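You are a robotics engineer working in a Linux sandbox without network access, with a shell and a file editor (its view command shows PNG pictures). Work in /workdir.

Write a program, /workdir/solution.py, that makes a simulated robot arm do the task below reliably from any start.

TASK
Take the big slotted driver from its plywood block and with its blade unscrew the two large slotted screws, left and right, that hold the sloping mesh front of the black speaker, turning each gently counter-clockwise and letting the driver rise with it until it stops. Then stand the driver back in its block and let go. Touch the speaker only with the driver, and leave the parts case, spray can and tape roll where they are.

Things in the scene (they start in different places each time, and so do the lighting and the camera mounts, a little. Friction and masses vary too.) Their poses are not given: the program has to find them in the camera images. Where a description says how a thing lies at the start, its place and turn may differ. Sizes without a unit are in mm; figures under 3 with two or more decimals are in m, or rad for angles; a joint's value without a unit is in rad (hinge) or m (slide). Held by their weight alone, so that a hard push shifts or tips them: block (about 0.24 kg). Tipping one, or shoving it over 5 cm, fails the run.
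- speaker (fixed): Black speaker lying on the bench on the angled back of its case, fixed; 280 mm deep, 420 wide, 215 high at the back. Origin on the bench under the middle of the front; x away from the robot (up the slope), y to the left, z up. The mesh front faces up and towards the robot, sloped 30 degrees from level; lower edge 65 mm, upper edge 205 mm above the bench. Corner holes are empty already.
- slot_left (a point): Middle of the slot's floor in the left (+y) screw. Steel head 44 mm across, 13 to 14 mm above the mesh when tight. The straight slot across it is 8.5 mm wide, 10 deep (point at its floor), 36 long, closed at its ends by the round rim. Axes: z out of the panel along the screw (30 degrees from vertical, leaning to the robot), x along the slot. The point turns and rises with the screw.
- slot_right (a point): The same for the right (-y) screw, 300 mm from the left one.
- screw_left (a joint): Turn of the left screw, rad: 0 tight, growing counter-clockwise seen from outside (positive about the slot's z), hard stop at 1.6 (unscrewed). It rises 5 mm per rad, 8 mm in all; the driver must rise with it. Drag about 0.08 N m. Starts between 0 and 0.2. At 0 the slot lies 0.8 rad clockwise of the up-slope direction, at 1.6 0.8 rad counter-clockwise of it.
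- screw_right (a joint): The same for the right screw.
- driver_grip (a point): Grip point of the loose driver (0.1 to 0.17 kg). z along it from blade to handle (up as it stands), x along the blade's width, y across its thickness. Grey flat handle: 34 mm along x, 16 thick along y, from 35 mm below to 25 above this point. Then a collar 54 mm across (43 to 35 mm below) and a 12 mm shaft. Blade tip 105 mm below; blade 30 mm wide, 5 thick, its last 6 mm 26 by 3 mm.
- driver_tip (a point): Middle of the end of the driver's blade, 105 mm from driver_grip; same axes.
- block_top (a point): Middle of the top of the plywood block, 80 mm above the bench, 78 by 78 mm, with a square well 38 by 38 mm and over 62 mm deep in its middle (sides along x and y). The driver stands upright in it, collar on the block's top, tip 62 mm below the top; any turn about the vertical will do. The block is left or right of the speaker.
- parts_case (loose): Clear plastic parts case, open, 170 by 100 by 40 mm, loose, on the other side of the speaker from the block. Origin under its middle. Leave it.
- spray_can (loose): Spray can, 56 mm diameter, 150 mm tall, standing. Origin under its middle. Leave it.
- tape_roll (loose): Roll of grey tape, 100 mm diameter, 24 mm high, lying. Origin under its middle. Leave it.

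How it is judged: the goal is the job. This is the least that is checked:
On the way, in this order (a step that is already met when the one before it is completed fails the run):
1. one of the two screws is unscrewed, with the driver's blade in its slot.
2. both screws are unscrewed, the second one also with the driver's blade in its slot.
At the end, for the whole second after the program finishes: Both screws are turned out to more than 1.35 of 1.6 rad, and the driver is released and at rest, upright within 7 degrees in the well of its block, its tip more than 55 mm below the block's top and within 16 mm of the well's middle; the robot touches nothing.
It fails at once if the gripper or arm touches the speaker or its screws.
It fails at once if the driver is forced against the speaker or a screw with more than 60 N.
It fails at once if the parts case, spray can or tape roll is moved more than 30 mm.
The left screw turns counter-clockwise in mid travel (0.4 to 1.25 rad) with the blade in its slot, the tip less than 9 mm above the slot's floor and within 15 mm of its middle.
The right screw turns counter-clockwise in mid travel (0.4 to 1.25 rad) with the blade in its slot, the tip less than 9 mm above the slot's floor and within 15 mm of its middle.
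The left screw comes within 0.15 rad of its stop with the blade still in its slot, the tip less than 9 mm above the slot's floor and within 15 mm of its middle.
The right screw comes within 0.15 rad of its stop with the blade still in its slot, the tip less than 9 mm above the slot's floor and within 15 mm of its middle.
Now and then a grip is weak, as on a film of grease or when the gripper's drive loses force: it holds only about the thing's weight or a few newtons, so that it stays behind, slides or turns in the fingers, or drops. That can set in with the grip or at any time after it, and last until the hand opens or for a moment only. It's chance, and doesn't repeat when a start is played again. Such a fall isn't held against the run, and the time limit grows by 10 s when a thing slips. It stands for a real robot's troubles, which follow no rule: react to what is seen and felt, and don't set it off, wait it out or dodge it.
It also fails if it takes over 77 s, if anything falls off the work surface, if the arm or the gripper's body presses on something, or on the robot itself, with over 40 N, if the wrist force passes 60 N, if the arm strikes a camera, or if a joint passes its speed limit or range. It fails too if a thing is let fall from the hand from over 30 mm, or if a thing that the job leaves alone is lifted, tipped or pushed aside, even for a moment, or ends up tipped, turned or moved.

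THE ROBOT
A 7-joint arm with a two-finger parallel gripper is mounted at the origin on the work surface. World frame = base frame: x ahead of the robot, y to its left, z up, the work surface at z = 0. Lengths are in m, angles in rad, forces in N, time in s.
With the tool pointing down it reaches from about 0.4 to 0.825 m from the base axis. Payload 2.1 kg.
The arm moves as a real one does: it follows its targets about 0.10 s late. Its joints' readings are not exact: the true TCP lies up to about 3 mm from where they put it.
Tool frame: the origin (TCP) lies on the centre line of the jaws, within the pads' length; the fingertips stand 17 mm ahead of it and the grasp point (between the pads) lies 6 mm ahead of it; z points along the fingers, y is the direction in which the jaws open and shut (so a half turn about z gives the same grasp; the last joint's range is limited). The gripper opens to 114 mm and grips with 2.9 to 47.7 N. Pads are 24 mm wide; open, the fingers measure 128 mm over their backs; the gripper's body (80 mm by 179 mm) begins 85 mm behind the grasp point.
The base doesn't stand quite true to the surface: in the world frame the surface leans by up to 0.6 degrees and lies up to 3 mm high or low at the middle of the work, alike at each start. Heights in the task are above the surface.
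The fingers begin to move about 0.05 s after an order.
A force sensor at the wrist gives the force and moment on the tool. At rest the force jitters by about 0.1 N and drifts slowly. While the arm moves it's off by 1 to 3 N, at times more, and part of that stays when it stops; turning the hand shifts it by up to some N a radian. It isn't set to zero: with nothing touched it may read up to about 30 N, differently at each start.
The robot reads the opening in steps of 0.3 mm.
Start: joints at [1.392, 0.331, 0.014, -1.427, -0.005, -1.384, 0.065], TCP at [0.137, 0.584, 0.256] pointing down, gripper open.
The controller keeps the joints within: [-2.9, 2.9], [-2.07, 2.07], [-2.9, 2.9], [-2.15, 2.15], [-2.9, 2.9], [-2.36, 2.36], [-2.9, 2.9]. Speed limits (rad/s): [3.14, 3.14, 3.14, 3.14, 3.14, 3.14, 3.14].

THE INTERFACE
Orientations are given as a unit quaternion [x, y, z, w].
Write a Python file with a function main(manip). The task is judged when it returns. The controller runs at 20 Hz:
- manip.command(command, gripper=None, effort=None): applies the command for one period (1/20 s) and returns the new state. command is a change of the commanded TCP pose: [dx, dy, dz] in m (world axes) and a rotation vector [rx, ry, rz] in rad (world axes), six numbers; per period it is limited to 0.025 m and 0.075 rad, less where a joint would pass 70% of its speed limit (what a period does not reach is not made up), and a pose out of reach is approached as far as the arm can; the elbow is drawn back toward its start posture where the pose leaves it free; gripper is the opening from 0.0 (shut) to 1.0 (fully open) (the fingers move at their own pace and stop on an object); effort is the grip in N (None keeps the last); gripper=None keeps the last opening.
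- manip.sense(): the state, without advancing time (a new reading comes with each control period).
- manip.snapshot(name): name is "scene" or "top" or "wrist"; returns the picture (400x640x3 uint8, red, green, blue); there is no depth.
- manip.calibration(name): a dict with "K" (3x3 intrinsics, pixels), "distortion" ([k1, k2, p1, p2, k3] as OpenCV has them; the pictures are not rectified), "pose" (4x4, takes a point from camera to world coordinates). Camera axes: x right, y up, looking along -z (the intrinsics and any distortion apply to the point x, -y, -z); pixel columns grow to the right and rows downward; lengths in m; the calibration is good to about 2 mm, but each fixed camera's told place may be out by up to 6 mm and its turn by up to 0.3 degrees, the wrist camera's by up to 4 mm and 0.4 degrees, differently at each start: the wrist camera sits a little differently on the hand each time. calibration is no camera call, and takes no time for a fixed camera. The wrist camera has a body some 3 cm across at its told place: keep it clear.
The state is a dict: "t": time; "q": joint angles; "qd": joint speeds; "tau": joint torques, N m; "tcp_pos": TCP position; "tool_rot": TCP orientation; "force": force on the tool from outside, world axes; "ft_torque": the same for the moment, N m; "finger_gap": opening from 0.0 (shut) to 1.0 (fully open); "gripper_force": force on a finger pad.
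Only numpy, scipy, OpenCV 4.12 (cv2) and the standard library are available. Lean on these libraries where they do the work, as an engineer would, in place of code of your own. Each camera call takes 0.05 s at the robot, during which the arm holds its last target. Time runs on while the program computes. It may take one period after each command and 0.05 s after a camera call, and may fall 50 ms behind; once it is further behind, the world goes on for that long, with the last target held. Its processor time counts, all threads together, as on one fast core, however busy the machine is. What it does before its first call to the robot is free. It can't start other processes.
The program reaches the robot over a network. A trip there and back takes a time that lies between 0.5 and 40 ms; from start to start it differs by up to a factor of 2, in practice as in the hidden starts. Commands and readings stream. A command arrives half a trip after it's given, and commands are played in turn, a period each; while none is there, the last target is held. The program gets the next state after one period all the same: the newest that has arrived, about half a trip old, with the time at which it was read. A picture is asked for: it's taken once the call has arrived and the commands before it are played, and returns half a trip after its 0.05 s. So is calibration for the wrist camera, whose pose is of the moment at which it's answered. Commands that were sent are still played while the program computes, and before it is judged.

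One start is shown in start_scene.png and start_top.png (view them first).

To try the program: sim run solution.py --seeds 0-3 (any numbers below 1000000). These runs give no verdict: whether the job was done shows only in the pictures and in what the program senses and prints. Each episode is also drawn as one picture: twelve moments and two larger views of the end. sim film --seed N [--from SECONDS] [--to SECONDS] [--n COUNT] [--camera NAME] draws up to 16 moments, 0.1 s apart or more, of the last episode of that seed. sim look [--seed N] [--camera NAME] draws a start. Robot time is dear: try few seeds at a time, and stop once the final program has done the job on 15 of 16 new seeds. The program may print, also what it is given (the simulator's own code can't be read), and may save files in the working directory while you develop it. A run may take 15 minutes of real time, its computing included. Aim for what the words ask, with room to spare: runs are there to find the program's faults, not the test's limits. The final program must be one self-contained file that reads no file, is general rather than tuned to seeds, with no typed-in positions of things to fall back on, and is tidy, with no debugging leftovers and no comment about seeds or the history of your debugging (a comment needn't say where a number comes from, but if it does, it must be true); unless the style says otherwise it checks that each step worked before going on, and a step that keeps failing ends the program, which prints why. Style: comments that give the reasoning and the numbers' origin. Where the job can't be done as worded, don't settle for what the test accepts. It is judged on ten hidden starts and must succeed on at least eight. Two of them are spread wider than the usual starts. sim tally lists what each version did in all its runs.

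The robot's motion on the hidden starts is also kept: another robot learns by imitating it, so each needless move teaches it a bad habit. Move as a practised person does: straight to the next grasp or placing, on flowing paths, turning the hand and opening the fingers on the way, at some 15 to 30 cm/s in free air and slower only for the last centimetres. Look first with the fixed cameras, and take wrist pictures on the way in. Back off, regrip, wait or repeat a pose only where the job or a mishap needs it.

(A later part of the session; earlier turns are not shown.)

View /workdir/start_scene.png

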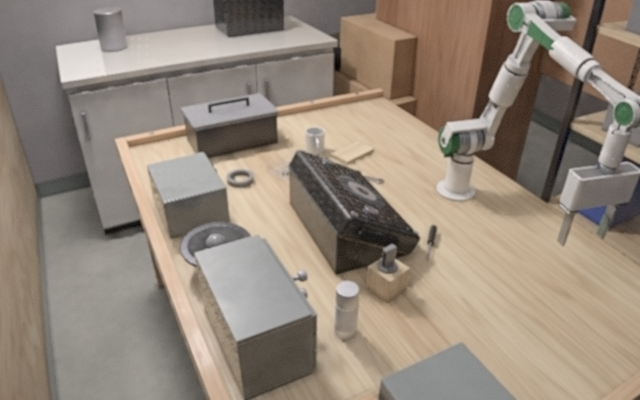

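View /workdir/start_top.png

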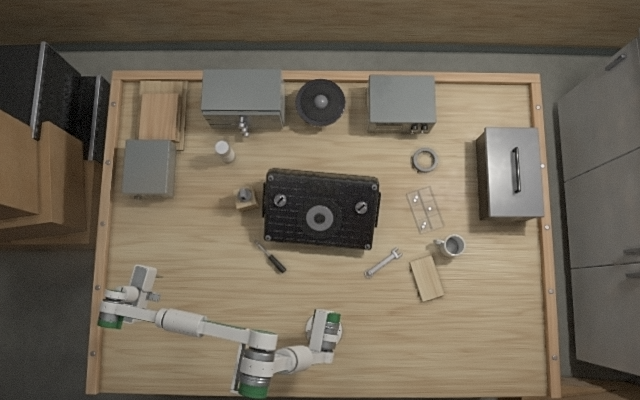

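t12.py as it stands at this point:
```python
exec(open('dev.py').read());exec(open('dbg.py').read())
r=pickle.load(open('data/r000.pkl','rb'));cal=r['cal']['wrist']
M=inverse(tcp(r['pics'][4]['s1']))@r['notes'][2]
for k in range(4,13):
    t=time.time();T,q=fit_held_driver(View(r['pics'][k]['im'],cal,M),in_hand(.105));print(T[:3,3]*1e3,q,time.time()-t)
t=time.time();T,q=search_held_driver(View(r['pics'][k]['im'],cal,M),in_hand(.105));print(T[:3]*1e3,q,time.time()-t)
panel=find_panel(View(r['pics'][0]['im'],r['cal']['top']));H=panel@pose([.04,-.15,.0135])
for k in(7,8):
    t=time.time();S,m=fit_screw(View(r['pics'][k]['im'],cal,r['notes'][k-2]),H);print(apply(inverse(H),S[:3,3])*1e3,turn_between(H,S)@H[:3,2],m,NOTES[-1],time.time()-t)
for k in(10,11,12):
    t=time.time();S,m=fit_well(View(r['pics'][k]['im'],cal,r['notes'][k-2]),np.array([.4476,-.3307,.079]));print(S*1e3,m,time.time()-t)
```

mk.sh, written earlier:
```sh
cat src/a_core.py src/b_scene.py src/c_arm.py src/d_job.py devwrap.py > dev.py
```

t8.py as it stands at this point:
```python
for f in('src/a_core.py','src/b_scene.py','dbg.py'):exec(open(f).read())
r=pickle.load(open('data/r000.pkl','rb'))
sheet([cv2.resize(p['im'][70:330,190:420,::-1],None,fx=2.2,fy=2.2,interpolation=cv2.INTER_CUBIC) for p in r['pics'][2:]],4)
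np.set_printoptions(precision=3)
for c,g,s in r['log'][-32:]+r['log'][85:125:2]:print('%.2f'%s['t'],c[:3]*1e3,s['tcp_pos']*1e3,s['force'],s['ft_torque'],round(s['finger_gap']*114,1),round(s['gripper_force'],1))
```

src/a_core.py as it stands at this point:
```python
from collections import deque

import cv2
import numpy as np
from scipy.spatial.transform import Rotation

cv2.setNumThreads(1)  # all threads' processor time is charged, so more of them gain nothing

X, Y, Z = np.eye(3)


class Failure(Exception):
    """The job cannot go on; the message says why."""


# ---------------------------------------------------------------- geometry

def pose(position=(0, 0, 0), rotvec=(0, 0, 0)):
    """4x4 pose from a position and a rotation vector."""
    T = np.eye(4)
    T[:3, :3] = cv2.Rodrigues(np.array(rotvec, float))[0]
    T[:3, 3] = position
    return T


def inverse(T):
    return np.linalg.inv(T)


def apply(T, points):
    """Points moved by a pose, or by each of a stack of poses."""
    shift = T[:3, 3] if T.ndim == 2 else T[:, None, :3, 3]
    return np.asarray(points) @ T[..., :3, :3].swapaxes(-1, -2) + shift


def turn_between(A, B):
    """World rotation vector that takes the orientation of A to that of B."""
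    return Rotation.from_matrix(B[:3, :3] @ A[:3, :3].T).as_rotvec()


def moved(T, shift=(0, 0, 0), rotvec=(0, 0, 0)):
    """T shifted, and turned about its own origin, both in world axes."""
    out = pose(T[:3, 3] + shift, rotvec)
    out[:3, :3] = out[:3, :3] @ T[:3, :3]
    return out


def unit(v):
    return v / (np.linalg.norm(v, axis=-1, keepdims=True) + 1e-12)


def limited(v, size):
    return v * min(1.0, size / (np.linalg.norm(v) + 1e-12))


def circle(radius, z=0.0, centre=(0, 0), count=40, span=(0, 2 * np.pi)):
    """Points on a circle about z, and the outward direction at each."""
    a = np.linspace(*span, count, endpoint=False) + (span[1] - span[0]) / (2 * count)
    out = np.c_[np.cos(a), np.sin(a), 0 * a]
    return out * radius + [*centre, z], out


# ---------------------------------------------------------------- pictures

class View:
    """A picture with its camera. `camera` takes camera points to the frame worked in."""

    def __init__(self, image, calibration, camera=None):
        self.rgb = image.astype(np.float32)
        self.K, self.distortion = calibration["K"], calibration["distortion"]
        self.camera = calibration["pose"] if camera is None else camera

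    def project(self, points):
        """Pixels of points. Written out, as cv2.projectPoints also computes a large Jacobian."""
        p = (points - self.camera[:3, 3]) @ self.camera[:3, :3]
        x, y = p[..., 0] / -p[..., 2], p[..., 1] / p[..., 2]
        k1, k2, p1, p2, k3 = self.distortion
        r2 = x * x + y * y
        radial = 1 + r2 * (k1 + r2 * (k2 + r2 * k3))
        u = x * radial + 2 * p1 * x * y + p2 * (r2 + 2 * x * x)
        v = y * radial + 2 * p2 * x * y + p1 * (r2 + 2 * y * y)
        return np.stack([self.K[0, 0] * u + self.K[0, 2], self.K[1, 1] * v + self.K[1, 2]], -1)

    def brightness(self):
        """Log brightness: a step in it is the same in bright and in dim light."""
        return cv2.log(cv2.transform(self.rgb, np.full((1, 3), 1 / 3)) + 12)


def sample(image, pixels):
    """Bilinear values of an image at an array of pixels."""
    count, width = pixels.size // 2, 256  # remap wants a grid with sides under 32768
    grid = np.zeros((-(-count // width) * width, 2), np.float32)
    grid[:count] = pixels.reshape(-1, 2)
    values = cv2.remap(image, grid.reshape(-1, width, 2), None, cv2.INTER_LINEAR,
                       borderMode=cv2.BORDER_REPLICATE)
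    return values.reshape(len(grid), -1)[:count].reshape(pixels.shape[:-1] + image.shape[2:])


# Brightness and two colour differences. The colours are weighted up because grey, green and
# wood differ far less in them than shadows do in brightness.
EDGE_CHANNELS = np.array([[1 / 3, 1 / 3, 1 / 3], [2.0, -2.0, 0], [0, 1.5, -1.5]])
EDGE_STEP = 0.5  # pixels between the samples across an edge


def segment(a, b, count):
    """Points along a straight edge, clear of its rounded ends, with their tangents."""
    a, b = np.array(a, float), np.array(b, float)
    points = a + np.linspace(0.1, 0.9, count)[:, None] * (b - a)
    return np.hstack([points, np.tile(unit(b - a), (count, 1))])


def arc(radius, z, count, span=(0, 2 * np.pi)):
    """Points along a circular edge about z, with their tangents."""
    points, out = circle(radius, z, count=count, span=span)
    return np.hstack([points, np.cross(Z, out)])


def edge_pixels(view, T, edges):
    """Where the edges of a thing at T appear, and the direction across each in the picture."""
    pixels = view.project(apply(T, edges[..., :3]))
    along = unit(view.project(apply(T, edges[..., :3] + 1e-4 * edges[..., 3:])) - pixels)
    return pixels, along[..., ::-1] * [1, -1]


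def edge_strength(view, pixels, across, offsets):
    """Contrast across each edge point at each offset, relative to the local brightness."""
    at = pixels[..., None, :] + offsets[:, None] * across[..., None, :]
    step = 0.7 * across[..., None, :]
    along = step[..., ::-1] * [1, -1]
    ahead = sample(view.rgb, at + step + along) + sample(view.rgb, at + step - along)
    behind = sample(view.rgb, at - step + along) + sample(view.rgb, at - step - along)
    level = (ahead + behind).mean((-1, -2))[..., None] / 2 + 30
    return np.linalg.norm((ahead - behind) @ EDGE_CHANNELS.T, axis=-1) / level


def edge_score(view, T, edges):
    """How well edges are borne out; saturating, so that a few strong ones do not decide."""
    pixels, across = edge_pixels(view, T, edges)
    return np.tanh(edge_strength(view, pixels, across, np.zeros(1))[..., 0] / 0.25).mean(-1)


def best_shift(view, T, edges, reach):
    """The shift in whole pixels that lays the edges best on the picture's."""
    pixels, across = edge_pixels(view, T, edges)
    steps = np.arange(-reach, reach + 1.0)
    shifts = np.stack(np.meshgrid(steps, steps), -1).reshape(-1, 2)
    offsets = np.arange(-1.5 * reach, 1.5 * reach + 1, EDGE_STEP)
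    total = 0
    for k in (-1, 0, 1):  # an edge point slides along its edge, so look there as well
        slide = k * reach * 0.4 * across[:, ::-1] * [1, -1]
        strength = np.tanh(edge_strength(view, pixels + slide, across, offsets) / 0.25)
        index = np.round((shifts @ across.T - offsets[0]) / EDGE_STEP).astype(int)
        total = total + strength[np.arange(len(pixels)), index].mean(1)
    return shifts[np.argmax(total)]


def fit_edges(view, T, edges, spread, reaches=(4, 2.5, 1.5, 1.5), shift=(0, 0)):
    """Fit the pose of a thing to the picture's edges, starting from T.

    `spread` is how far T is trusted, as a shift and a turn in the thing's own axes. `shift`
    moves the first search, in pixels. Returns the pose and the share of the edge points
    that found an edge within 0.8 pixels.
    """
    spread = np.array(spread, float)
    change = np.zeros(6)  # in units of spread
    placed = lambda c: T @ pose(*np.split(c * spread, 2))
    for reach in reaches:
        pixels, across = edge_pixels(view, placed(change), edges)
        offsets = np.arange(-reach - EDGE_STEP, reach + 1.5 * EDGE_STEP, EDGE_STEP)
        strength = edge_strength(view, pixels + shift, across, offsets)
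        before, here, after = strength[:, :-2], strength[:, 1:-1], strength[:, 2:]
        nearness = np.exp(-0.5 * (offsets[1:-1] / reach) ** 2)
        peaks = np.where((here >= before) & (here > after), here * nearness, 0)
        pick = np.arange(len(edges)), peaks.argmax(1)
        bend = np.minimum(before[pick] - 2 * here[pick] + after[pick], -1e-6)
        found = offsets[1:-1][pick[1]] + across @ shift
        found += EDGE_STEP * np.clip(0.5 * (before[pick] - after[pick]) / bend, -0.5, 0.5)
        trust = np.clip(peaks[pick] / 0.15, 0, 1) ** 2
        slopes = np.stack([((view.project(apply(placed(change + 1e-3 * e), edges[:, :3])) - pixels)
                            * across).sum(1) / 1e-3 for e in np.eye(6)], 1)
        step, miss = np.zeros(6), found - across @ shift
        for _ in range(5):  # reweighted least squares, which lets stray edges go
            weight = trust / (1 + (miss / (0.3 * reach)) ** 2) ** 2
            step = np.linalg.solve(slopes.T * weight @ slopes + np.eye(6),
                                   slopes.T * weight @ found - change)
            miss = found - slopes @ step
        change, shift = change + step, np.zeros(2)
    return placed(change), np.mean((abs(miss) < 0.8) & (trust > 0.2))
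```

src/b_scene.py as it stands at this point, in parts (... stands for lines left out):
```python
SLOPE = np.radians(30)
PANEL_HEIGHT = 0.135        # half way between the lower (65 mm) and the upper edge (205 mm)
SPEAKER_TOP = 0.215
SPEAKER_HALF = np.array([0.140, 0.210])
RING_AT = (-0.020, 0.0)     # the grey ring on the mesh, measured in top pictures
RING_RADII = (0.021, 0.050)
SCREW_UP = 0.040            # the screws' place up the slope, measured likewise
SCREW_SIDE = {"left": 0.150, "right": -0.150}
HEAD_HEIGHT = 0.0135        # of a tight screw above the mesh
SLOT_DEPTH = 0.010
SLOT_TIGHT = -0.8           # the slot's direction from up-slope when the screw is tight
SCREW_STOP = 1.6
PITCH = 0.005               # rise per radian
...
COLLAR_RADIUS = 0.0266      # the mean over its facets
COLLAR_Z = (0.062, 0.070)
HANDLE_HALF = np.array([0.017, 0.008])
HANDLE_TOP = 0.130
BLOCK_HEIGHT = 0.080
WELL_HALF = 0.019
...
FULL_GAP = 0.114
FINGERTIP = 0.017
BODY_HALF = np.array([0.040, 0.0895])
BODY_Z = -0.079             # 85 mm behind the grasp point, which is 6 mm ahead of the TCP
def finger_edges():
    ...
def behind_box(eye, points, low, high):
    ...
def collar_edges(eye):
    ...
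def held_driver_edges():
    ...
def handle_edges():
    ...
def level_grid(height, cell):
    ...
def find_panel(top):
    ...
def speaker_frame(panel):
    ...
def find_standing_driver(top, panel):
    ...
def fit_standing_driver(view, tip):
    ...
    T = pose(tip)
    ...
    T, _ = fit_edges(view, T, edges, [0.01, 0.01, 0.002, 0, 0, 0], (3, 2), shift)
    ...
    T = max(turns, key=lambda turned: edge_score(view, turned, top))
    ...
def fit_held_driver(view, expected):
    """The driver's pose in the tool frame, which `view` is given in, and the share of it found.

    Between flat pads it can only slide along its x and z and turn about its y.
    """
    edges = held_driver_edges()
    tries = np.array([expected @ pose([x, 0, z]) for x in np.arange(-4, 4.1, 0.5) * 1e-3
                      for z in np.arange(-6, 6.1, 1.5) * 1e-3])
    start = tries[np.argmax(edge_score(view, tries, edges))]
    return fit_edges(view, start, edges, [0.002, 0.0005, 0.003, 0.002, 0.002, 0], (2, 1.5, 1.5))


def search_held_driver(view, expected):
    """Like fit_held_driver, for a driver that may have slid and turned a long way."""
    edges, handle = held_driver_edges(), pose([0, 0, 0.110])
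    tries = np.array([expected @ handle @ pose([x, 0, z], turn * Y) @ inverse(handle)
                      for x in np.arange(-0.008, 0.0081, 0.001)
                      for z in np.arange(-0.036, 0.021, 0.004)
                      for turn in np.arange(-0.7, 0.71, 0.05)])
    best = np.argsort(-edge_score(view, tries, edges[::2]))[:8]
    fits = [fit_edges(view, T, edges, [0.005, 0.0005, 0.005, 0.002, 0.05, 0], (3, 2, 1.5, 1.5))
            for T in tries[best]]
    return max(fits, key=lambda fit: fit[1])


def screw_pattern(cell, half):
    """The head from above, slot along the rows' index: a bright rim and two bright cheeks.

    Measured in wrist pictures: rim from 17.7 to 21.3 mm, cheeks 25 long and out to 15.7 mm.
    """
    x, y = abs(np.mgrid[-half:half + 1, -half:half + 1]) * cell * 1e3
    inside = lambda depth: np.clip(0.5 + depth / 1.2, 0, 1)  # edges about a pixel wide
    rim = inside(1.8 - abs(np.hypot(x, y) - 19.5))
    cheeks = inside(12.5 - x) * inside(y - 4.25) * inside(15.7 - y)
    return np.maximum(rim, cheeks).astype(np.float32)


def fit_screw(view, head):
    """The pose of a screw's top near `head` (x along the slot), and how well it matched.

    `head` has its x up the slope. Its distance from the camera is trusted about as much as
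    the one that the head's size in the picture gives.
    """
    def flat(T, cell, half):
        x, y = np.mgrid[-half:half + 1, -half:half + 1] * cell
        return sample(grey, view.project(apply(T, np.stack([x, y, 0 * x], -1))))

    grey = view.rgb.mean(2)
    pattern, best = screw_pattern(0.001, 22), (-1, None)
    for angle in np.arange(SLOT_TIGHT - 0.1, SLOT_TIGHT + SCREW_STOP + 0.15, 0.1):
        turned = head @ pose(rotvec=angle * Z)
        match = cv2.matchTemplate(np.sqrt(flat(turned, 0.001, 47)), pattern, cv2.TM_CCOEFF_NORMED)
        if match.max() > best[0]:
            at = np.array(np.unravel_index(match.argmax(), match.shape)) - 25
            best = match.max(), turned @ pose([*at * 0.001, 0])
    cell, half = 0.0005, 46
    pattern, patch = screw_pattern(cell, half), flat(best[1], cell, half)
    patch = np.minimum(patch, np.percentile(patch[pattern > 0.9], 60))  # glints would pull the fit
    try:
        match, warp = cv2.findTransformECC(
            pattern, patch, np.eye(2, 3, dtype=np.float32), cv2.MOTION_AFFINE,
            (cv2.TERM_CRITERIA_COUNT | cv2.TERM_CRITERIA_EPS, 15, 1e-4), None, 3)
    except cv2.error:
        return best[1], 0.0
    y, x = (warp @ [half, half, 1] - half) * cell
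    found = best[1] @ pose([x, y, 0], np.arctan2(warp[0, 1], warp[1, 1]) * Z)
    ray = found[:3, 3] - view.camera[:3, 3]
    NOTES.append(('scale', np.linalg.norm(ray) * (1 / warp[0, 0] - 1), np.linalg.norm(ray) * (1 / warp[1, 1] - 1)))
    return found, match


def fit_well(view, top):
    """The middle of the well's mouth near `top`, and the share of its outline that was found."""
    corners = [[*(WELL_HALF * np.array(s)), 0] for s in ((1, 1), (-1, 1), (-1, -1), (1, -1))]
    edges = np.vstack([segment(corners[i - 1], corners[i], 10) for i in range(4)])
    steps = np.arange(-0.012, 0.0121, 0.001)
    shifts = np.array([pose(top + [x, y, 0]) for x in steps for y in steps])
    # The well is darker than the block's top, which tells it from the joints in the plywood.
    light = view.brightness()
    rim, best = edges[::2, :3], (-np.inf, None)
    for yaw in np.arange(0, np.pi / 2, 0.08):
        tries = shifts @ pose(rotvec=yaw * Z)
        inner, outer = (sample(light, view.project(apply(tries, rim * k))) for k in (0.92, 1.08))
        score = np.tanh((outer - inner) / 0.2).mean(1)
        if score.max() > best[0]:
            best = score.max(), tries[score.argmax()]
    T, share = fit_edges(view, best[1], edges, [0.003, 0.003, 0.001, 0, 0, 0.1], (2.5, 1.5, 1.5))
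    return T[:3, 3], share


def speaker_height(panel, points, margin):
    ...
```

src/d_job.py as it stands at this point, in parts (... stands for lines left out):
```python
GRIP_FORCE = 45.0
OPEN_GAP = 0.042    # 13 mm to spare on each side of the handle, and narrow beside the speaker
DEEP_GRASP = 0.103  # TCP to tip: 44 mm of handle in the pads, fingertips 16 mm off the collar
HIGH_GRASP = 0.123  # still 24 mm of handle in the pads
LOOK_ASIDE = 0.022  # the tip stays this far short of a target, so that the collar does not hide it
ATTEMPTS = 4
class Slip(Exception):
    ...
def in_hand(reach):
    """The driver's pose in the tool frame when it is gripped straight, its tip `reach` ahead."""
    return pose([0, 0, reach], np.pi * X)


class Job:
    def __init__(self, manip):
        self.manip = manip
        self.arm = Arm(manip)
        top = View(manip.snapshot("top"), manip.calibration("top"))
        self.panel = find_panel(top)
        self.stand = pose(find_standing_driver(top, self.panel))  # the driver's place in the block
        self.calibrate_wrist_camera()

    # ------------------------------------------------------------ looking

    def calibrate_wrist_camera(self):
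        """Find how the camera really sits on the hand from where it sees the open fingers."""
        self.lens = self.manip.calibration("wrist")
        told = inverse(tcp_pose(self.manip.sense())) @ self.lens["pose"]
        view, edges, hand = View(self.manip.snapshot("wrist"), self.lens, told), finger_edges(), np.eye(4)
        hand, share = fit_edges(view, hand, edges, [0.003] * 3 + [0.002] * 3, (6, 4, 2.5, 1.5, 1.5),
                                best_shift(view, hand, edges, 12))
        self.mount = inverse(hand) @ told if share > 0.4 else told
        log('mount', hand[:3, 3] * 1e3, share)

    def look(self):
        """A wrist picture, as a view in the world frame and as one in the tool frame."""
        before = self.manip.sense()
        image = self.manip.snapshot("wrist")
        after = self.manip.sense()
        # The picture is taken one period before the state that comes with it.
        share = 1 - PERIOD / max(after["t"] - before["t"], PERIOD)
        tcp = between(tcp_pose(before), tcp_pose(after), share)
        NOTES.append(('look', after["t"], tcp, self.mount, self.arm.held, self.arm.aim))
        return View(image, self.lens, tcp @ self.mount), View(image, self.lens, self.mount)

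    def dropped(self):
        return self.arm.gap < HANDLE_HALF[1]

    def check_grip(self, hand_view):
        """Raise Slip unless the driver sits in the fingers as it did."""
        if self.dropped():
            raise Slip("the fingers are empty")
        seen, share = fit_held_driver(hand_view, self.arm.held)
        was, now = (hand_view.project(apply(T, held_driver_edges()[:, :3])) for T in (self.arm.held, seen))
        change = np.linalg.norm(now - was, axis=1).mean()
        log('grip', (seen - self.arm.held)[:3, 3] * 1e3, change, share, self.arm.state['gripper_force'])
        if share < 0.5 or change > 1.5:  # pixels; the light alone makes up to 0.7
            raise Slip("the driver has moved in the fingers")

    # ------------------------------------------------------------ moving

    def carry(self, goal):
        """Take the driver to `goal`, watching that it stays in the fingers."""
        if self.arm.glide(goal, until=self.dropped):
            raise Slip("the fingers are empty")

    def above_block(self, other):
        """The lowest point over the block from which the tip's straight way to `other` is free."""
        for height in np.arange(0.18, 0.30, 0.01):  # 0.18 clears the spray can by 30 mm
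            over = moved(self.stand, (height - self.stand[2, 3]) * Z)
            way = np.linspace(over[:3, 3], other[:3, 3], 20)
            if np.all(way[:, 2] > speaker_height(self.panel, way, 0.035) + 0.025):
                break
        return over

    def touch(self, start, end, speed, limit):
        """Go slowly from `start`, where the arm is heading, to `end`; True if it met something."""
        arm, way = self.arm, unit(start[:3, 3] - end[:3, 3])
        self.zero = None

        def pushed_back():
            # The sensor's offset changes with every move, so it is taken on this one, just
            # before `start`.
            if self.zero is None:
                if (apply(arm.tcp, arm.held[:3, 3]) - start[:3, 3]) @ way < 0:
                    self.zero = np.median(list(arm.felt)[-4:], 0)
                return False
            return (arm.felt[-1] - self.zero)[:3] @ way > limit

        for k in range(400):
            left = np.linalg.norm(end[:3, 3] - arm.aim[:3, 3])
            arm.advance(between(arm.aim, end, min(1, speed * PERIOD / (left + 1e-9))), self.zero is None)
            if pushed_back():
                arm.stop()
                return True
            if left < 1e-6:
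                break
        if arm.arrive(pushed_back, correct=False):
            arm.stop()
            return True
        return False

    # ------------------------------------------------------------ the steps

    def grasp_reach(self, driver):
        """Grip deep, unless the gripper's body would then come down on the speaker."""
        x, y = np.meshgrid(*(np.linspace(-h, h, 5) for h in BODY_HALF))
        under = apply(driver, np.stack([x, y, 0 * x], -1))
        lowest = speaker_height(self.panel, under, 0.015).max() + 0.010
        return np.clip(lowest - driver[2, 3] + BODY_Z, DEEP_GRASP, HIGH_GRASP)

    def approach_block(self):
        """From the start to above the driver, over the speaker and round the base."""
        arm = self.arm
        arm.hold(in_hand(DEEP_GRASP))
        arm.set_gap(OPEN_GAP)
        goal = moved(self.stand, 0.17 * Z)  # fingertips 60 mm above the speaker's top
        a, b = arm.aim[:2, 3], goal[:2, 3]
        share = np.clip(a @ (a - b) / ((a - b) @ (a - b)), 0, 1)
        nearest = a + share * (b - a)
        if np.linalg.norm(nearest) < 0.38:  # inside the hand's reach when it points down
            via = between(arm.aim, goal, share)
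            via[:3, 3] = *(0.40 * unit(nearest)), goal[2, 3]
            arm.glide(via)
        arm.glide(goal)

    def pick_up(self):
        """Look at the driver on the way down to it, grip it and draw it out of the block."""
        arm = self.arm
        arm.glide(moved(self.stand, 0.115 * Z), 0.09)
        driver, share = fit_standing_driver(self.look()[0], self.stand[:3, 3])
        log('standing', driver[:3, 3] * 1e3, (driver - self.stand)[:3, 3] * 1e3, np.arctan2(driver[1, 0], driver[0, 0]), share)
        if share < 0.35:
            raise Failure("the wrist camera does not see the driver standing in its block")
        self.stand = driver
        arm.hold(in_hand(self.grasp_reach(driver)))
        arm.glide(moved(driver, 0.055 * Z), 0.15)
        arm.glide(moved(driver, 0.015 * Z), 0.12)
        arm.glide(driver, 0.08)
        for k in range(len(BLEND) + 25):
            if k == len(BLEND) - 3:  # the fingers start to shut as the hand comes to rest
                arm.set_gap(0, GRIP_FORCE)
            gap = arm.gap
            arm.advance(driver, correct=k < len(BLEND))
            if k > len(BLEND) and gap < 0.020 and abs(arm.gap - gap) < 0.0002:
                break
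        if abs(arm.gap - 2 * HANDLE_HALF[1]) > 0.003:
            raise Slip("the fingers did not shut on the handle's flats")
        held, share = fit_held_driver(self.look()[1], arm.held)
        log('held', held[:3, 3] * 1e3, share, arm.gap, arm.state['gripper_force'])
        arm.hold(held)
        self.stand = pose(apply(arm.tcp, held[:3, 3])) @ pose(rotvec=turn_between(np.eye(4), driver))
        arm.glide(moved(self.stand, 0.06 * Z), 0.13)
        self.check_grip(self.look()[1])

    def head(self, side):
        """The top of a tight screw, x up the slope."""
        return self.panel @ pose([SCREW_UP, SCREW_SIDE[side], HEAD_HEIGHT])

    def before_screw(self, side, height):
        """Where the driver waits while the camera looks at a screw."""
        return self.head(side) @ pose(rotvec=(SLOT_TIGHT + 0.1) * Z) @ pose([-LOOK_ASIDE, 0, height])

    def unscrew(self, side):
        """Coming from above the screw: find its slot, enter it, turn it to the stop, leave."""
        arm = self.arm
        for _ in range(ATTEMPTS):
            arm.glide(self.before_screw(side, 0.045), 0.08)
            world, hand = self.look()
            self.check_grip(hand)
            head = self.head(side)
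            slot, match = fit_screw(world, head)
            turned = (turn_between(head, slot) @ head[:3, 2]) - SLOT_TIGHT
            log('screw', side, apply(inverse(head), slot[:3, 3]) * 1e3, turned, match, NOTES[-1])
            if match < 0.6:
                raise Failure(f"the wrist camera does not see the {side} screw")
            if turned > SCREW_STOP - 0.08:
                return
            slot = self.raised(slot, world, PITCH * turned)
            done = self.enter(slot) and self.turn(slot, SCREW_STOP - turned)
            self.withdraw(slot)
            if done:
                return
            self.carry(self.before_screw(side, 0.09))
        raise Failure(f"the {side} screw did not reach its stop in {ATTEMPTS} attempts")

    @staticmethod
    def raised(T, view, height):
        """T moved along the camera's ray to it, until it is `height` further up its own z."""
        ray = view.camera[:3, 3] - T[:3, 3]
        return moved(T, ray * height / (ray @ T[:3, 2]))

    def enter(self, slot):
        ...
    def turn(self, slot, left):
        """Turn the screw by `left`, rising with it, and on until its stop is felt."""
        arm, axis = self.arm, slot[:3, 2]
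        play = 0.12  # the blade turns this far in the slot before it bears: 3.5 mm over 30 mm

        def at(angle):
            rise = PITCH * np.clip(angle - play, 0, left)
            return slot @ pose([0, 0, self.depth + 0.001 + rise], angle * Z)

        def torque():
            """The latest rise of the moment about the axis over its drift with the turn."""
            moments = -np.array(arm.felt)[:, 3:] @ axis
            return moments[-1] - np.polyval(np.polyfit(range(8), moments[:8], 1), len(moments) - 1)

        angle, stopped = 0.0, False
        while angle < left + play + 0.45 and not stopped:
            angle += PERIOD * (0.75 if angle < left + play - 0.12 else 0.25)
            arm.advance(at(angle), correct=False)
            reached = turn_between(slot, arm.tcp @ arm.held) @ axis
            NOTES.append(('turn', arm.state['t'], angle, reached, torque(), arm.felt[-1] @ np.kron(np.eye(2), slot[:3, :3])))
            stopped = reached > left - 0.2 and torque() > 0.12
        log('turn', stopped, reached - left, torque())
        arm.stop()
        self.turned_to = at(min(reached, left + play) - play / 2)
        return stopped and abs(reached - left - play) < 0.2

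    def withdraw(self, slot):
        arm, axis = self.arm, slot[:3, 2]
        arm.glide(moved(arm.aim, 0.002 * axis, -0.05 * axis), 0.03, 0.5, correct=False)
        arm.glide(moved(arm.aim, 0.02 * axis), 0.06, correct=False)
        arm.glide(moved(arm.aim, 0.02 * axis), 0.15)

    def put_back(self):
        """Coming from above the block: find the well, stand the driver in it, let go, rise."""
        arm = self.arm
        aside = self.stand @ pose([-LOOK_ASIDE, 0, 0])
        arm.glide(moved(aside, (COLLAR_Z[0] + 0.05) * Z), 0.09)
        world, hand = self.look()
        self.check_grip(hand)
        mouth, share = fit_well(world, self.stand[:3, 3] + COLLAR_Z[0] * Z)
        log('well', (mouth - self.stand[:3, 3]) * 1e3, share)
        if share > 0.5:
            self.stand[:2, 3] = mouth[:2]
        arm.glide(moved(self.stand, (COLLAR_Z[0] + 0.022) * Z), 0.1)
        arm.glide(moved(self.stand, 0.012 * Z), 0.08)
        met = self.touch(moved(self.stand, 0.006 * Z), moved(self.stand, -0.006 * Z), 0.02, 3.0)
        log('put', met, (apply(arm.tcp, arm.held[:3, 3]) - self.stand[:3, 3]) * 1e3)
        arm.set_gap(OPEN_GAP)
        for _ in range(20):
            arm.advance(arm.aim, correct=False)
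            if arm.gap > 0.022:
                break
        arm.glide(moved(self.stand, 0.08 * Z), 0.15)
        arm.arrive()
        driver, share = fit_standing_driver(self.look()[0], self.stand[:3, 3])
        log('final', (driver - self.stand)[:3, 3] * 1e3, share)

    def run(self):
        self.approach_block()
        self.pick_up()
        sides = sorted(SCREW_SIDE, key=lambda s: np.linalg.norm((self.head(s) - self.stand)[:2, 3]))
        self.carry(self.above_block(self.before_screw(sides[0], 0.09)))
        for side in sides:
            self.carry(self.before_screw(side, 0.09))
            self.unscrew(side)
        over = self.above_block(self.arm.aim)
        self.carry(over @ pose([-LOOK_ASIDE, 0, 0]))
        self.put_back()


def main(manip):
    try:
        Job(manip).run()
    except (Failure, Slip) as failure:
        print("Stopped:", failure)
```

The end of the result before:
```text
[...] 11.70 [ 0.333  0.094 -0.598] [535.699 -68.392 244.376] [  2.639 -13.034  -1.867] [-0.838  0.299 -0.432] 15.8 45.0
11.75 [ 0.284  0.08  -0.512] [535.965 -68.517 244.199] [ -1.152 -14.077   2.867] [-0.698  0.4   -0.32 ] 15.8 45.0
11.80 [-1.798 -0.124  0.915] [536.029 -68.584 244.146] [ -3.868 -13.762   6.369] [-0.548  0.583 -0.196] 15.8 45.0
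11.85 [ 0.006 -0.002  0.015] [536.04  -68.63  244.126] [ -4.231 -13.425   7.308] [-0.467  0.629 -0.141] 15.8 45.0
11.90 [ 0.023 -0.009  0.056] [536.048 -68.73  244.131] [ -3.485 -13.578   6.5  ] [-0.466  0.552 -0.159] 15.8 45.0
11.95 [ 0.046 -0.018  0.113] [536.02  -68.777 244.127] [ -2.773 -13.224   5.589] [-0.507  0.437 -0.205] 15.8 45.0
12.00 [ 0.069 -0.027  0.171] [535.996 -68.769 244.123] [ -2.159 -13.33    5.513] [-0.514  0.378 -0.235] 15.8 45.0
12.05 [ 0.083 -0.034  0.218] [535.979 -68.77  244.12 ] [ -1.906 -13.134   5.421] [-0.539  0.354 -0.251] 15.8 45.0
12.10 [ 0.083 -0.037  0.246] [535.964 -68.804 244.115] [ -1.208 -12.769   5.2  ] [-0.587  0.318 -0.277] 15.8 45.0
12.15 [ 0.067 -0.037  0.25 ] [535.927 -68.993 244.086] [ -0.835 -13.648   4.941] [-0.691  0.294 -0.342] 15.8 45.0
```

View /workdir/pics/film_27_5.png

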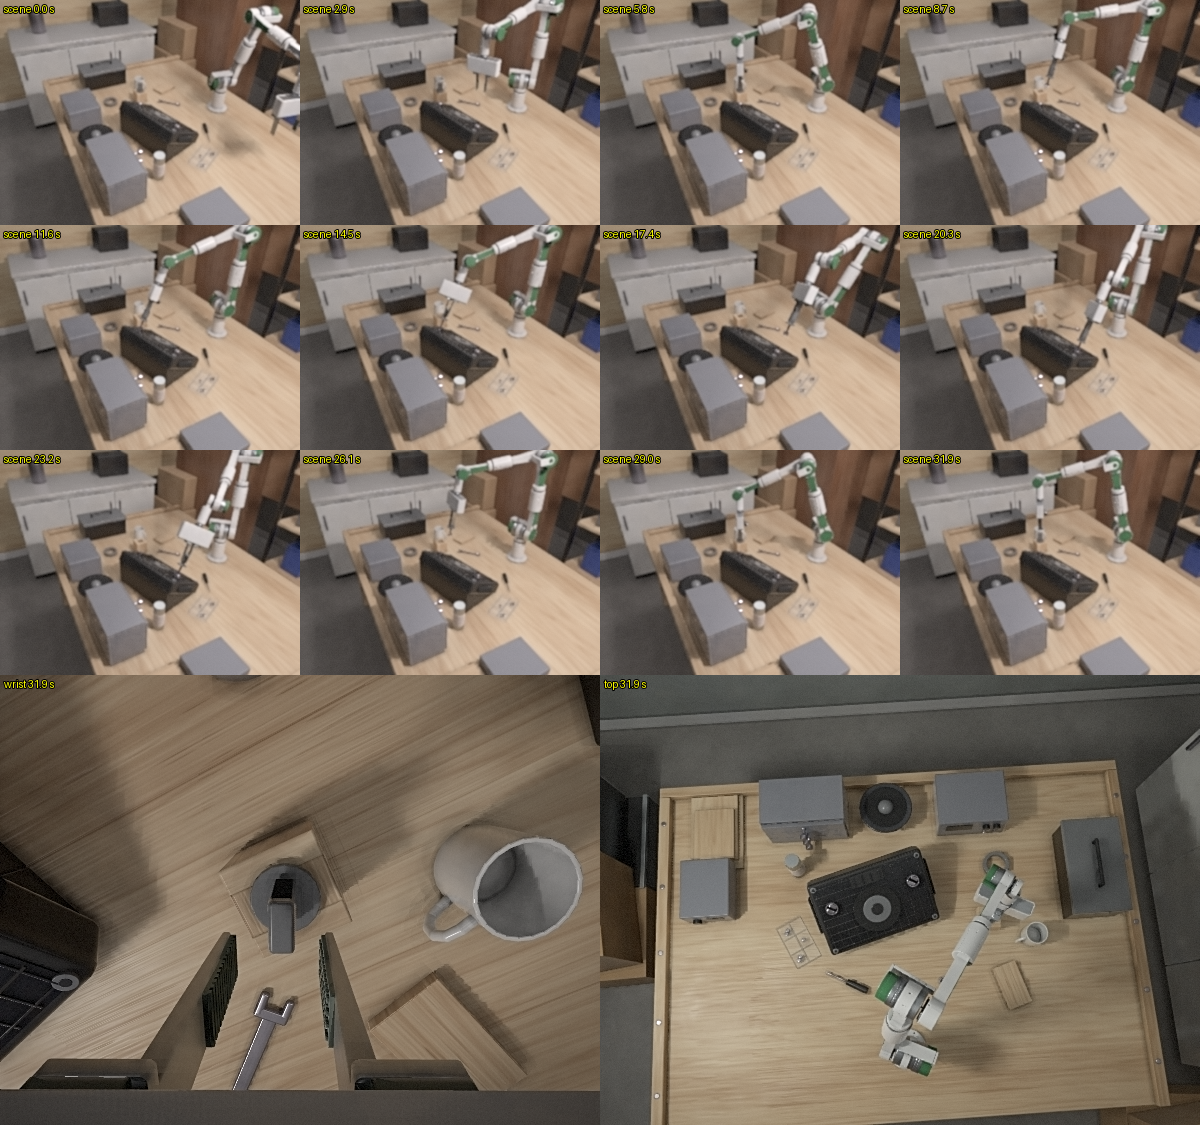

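```bash
cd /workdir; python3 - <<'E'
s=open('src/a_core.py').read()
s=s.replace('''def inverse(T):''','''def shifted(T, shifts):
    """A stack of poses: T with each of the shifts, given in its own axes."""
    stack = np.tile(T, (len(shifts), 1, 1))
    stack[:, :3, 3] = apply(T, shifts)
    return stack


def lattice(*steps):
    """All combinations of the given values, one per row."""
    return np.stack(np.meshgrid(*steps), -1).reshape(-1, len(steps))


def inverse(T):''')
s=s.replace("    shifts = np.stack(np.meshgrid(steps, steps), -1).reshape(-1, 2)\n","    shifts = lattice(steps, steps)\n")
open('src/a_core.py','w').write(s)
s=open('src/b_scene.py').read()
s=s.replace('''    tries = np.array([expected @ pose([x, 0, z]) for x in np.arange(-4, 4.1, 0.5) * 1e-3
                      for z in np.arange(-6, 6.1, 1.5) * 1e-3])
    start = tries[np.argmax(edge_score(view, tries, edges))]''','''    tries = shifted(expected, 1e-3 * lattice(np.arange(-4, 4.1, 0.5), 0, np.arange(-6, 6.1, 1.5)))
    start = tries[np.argmax(edge_score(view, tries, edges[::2]))]''')
s=s.replace('''    tries = np.array([expected @ handle @ pose([x, 0, z], turn * Y) @ inverse(handle)
                      for x in np.arange(-0.008, 0.0081, 0.001)
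                      for z in np.arange(-0.036, 0.021, 0.004)
                      for turn in np.arange(-0.7, 0.71, 0.05)])
    best = np.argsort(-edge_score(view, tries, edges[::2]))[:8]''','''    slid = shifted(expected @ handle, 1e-3 * lattice(np.arange(-8, 8.1), 0, np.arange(-40, 21, 4)))
    tries = np.vstack([slid @ pose(rotvec=turn * Y) @ inverse(handle) for turn in np.arange(-0.7, 0.71, 0.07)])
    best = np.argsort(-edge_score(view, tries, edges[::3]))[:8]''')
s=s.replace('''    steps = np.arange(-0.012, 0.0121, 0.001)
    shifts = np.array([pose(top + [x, y, 0]) for x in steps for y in steps])
''','''    steps = np.arange(-0.012, 0.0121, 0.002)
    shifts = shifted(pose(top), lattice(steps, steps, 0))
''').replace("rim, best = edges[::2, :3]","rim, best = edges[1::2, :3]").replace("np.arange(0, np.pi / 2, 0.08)","np.arange(0, np.pi / 2, 0.12)").replace("(0.92, 1.08)","(0.88, 1.12)").replace("[0.003, 0.003, 0.001, 0, 0, 0.1], (2.5, 1.5, 1.5))","[0.003, 0.003, 0.001, 0, 0, 0.1], (3, 2, 1.5))")
# screw: one rectification, patterns turned beforehand
a=s.index("def screw_pattern");b=s.index("    cell, half = 0.0005, 46")
s=s[:a]+'''def screw_pattern(cell, half, angle=0.0):
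    """The head from above, x down the rows: a bright rim, and a bright cheek each side of the slot.

    Measured in wrist pictures: rim from 17.7 to 21.3 mm, cheeks 25 long and out to 15.7 mm.
    """
    rows, columns = np.mgrid[-half:half + 1, -half:half + 1] * cell * 1e3
    x = abs(rows * np.cos(angle) + columns * np.sin(angle))
    y = abs(columns * np.cos(angle) - rows * np.sin(angle))
    inside = lambda depth: np.clip(0.5 + depth / 1.2, 0, 1)  # edges about a pixel wide
    rim = inside(1.8 - abs(np.hypot(x, y) - 19.5))
    cheeks = inside(12.5 - x) * inside(y - 4.25) * inside(15.7 - y)
    return np.maximum(rim, cheeks).astype(np.float32)


SLOT_PATTERNS = {angle: screw_pattern(0.001, 22, angle)
                 for angle in np.arange(SLOT_TIGHT - 0.1, SLOT_TIGHT + SCREW_STOP + 0.15, 0.12)}


def fit_screw(view, head):
    """The pose of a screw's top in the plane of `head` (x along the slot), and how well it matched."""
    def flat(T, cell, half):
        x, y = np.mgrid[-half:half + 1, -half:half + 1] * cell
        return sample(view.rgb, view.project(apply(T, np.stack([x, y, 0 * x], -1)))) @ np.float32([1, 1, 1])

    search, best = np.sqrt(flat(head, 0.001, 47)), (-1, None)
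    for angle, pattern in SLOT_PATTERNS.items():
        match = cv2.matchTemplate(search, pattern, cv2.TM_CCOEFF_NORMED)
        if match.max() > best[0]:
            at = np.array(np.unravel_index(match.argmax(), match.shape)) - 25
            best = match.max(), head @ pose([*at * 0.001, 0], angle * Z)
'''+s[b:]
s=s.replace("15, 1e-4)","10, 3e-4)")
open('src/b_scene.py','w').write(s)

s=open('src/d_job.py').read()
s=s.replace('''            slot = self.raised(slot, world, PITCH * turned)
''','''            # The screw's height over the bench is known better than the panel's place, and the
            # bench's own height is known from where the driver stood.
            height = head[2, 3] + PITCH * turned * head[2, 2] + self.bench
            ray = world.camera[:3, 3] - slot[:3, 3]
            log('ray', (height - slot[2, 3]) / ray[2] * np.linalg.norm(ray) * 1e3, self.bench * 1e3)
            slot = moved(slot, ray * (height - slot[2, 3]) / ray[2])
''')
a=s.index("    @staticmethod\n    def raised");b=s.index("    def enter")
s=s[:a]+s[b:]
s=s.replace("play = 0.12  # the blade turns this far in the slot before it bears: 3.5 mm over 30 mm","play = 0.17")
s=s.replace("        self.turned_to = at(min(reached, left + play) - play / 2)\n","")
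s=s.replace('''        arm.glide(moved(self.stand, 0.06 * Z), 0.13)
        self.check_grip(self.look()[1])
''','''        self.bench = self.stand[2, 3] + COLLAR_Z[0] - BLOCK_HEIGHT
        arm.glide(moved(self.stand, 0.06 * Z), 0.13)
        self.check_grip(self.look()[1])
''')
a=s.index("    def put_back");b=s.index("def main")
s=s[:a]+'''    def put_back(self):
        """Carry the driver to the block, find the well, stand the driver in it and let go."""
        arm = self.arm
        aside = self.stand @ pose([-LOOK_ASIDE, 0, 0])
        self.carry(self.above_block(arm.aim) @ pose([-LOOK_ASIDE, 0, 0]))
        arm.glide(moved(aside, (COLLAR_Z[0] + 0.05) * Z), 0.09)
        world, hand = self.look()
        self.check_grip(hand)
        mouth, share = fit_well(world, self.stand[:3, 3] + COLLAR_Z[0] * Z)
        log('well', (mouth - self.stand[:3, 3]) * 1e3, share)
        if share > 0.5:
            self.stand[:2, 3] = mouth[:2]
        arm.glide(moved(self.stand, (COLLAR_Z[0] + 0.022) * Z), 0.1)
        self.lower_and_release()

    def lower_and_release(self):
        arm = self.arm
        arm.glide(moved(self.stand, 0.012 * Z), 0.08)
        met = self.touch(moved(self.stand, 0.006 * Z), moved(self.stand, -0.006 * Z), 0.02, 3.0)
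        log('put', met, (apply(arm.tcp, arm.held[:3, 3]) - self.stand[:3, 3]) * 1e3)
        self.release()

    def release(self):
        arm = self.arm
        arm.set_gap(OPEN_GAP)
        for _ in range(20):
            arm.advance(arm.aim, correct=False)
            if arm.gap > 0.022:
                break
        arm.glide(moved(arm.aim, 0.04 * Z), 0.15)
        arm.hold(in_hand(DEEP_GRASP))

    def recover(self):
        arm = self.arm
        arm.arrive()
        hand = self.look()[1]
        if self.dropped():
            if np.linalg.norm((arm.aim - self.stand)[:2, 3]) < 0.01:
                return self.release()
            for _ in range(20):
                arm.advance(arm.aim)
            self.look()
            self.manip.snapshot("top")
            self.manip.snapshot("scene")
            raise Failure("dropped")
        held, share = search_held_driver(hand, in_hand(DEEP_GRASP))
        log('search', held[:3, 3] * 1e3, held[0, 2], share)
        arm.hold(held)
        tip = (arm.aim - self.stand)[:3, 3]
        if np.linalg.norm(tip[:2]) < 0.015:
            self.lower_and_release()
        else:
            self.put_back()

    def run(self):
        self.approach_block()
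        todo = sorted(SCREW_SIDE, key=lambda s: np.linalg.norm((self.head(s) - self.stand)[:2, 3]))
        slipped = False
        for _ in range(6):
            try:
                if slipped:
                    self.recover()
                    if not todo:
                        break
                self.pick_up()
                self.carry(self.above_block(self.before_screw(todo[0], 0.09)))
                while todo:
                    self.carry(self.before_screw(todo[0], 0.09))
                    self.unscrew(todo[0])
                    todo.pop(0)
                self.put_back()
                break
            except Slip as slip:
                log('SLIP', str(slip))
                slipped = True
        self.arm.glide(moved(self.stand, 0.08 * Z), 0.15)
        self.arm.arrive()
        driver, share = fit_standing_driver(self.look()[0], self.stand[:3, 3])
        log('final', (driver - self.stand)[:3, 3] * 1e3, share)


'''+s[b:]
open('src/d_job.py','w').write(s)
E
sh mk.sh; python3 t12.py | tail -8; sim run dev.py --seeds 0-3
```

```text
[[  999.88    -0.      15.34    -0.93]
 [    0.   -1000.      -0.03    -0.03]
 [   15.34     0.03  -999.88    97.79]] 0.8117647058823529 0.1867053508758545
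[ 3.   -1.96 -0.  ] -0.7416803377866746 0.9499911418580728 ('scale', np.float64(-0.0023163583851782675), np.float64(-0.0019095534068907332)) 0.022695302963256836
[ 3.94 -2.12  0.  ] -0.7086378622055055 0.6404067867076038 ('scale', np.float64(-0.0011539451062680234), np.float64(0.01757202536774824)) 0.02953505516052246
[ 448.27 -330.24   79.22] 0.9 0.0182647705078125
[ 448.37 -330.29   79.21] 0.8 0.01718926429748535
[ 447.97 -330.22   79.02] 0.625 0.017247676849365234
seed 0: ran (30.72 s, 0.2 s of it while the program computed)
  peaks (forces smoothed over 0.04 s; joint_speed as a share of its limit): {'wrist_N': 7.67, 'joint_speed': 0.76}
  printed:
    0.0 mount [-1.48  1.72 -0.58] 0.639
    4.4 standing [ 452.62 -265.66   18.43] [-2.38 -0.66  0.43] 0.445 0.714
    6.2 held [ -1.15  -0.28 104.28] 0.765 0.016 44.86
    6.7 grip [-0.3  -0.04  0.55] 0.13 0.788 44.858
    8.8 grip [-0.35  0.05  0.77] 0.228 0.788 44.859
    8.8 screw right [ 1.19 -0.56 -0.  ] 0.169 0.942 ('scale', -0.0023, -0.004)
    8.8 ray -1.851 -1.847
    11.1 enter True [  0.27   0.46 -10.52] [-5.   -0.28  6.27  0.17  0.36  0.1 ]
    14.1 turn True 0.21 0.168
    16.7 grip [-0.62  0.05  1.24] 0.396 0.776 44.858
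    16.7 screw left [-2.67  0.98 -0.  ] 0.155 0.934 ('scale', -0.003, -0.0048)
    16.7 ray 0.173 -1.847
    19.0 enter True [ 0.66  1.63 -9.34] [-4.13 -2.48  4.96 -0.44  0.16 -0.24]
    22.4 turn True 0.319 0.179
    25.7 grip [-0.11 -0.06  0.14] 0.103 0.835 44.918
    25.7 well [ 3.06 -0.71 62.12] 0.925
    28.0 put True [-0.19  0.25 -0.07]
    29.3 final [-0.08  0.26 -0.45] 0.769
    saved 2
seed 1: ran (37.07 s, 0.14 s of it while the program computed)
  peaks (forces smoothed over 0.04 s; joint_speed as a share of its limit): {'wrist_N': 10.53, 'joint_speed': 0.64}
  printed:
    0.0 mount [-0.81 -2.03 -0.02] 0.796
    5.1 standing [ 449.88 -493.78   17.41] [  6.88 -15.78  -0.59] -0.345 0.671
    7.0 held [ 2.32 -0.28 97.3 ] 0.788 0.016 44.914
    7.5 grip [-0.61 -0.15  1.23] 0.31 0.741 44.914
    10.3 grip [-0.52 -0.03  0.92] 0.35 0.835 44.915
    10.3 screw right [  5.09 -11.69   0.  ] 0.125 0.893 ('scale', 0.0026, -0.0002)
    10.3 ray 1.379 3.254
    13.0 enter True [ -1.36  -0.66 -13.78] [-4.28 -0.6   6.65  0.2   0.18  0.13]
    16.0 turn True 0.193 0.177
    18.6 grip [-0.14  0.03  0.02] 0.247 0.788 44.915
    18.6 screw left [  4.63 -11.18   0.  ] 0.203 0.792 ('scale', 0.0045, 0.0023)
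    18.6 ray 2.009 3.254
    21.6 enter False [ -0.09   0.26 -15.68] [ 0.62  0.11  0.13 -0.   -0.01 -0.01]
    23.0 grip [-0.28  0.    0.4 ] 0.26 0.812 44.915
    23.0 screw left [  4.39 -10.79   0.  ] 0.202 0.788 ('scale', 0.0051, 0.0025)
    23.0 ray 2.131 3.254
    26.0 enter False [ -1.36  -0.88 -15.95] [ 0.07  0.12  0.28  0.   -0.   -0.  ]
    27.4 grip [-0.12  0.03  0.01] 0.227 0.824 44.915
    27.4 screw left [  4.43 -10.95   0.  ] 0.205 0.8 ('scale', 0.0045, 0.0021)
    27.4 ray 2.128 3.254
    30.4 enter False [ -0.16  -1.23 -16.08] [ 0.12  0.34 -0.33 -0.   -0.    0.  ]
    31.9 grip [-0.22  0.02  0.28] 0.247 0.8 44.915
    31.9 screw left [  4.46 -10.94   0.  ] 0.204 0.785 ('scale', 0.0055, 0.0018)
    31.9 ray 2.102 3.254
    34.9 enter False [ -0.57  -0.77 -15.99] [ 0.1   0.18 -0.32 -0.   -0.01  0.  ]
    Stopped: the left screw did not reach its stop in 4 attempts
    saved 5
seed 2: ran (30.22 s, 0.14 s of it while the program computed)
  peaks (forces smoothed over 0.04 s; joint_speed as a share of its limit): {'wrist_N': 8.56, 'joint_speed': 0.62}
  printed:
    0.0 mount [-2.46  1.23  1.83] 0.787
    4.4 standing [ 464.56 -283.25   19.92] [-5.44 -0.25  1.92] -0.086 0.613
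    6.2 held [ -0.28  -0.2  102.33] 0.753 0.016 44.909
    6.8 grip [-0.35 -0.05  0.74] 0.161 0.659 44.909
    8.5 grip [-0.2   0.07  0.4 ] 0.207 0.882 44.91
    8.5 screw right [-8.83 -0.74  0.  ] 0.044 0.952 ('scale', -0.0093, -0.0098)
    8.5 ray 6.165 1.085
    10.6 enter True [-0.75 -1.34 -6.83] [-4.37  1.99  7.15  0.36  0.18  0.21]
    14.0 turn True 0.271 0.158
    16.7 grip [-0.91 -0.01  2.33] 0.418 0.859 44.91
    16.7 screw left [-8.14  0.37  0.  ] 0.031 0.947 ('scale', -0.0092, -0.0106)
    16.7 ray 5.737 1.085
    19.2 enter True [ -0.18   2.16 -12.46] [-5.96 -0.98  7.53 -0.34  0.41 -0.2 ]
    22.3 turn True 0.195 0.167
    25.2 grip [-0.24 -0.04  1.3 ] 0.525 0.788 44.909
    25.2 well [-0.57  2.89 61.95] 0.825
    27.6 put True [ 0.08 -0.03 -0.14]
    28.8 final [ 1.81 -0.86  1.26] 0.658
    saved 3
seed 3: ran (33.58 s, 0.14 s of it while the program computed)
  peaks (forces smoothed over 0.04 s; joint_speed as a share of its limit): {'wrist_N': 6.24, 'joint_speed': 0.62}
  printed:
    0.0 mount [ 1.03  0.68 -1.07] 0.889
    4.7 standing [ 530.11 -329.59   17.15] [ 0.11  7.41 -0.85] -0.362 0.759
    6.5 held [ 1.17 -0.17 99.19] 0.729 0.016 44.962
    7.0 grip [-0.25 -0.09  0.5 ] 0.15 0.753 44.962
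    8.8 grip [ 0.29 -0.02 -1.12] 0.286 0.753 44.962
    8.8 screw right [3.9  5.83 0.  ] 0.094 0.937 ('scale', -0.0005, -0.0023)
    8.8 ray -0.176 1.385
    10.7 enter True [ 0.33 -3.87 -1.83] [-4.83  0.26  6.11  0.33  0.25  0.21]
    12.0 grip [ 0.05 -0.18 -0.56] 0.548 0.694 44.962
    12.0 screw right [3.97 6.02 0.  ] 0.096 0.936 ('scale', -0.0007, -0.0018)
    12.0 ray -0.202 1.385
    14.5 enter True [ -0.65  -1.95 -11.55] [-3.52  1.12  5.03  0.25  0.13  0.16]
    17.5 turn True 0.197 0.176
    20.1 grip [-0.59  0.13  1.03] 0.61 0.6 44.962
    20.1 screw left [ 1.97  6.3  -0.  ] 0.164 0.946 ('scale', -0.0021, -0.0044)
    20.1 ray 1.231 1.385
    22.6 enter True [  0.06  -0.19 -13.83] [-4.09 -0.96  5.   -0.11  0.33 -0.04]
    25.6 turn True 0.206 0.155
    28.6 grip [-0.34 -0.07  0.74] 0.144 0.765 44.962
    28.6 well [-0.83 -1.26 62.08] 0.85
    30.9 put True [ 0.04 -0.04 -0.3 ]
    32.2 final [ 0.14  0.17 -0.66] 0.886
    saved 4
seed 0 drawn, picture: /workdir/pics/film_31_0.png
seed 1 drawn, picture: /workdir/pics/film_31_1.png
seed 2 drawn, picture: /workdir/pics/film_31_2.png
seed 3 drawn, picture: /workdir/pics/film_31_3.png
4 run
```

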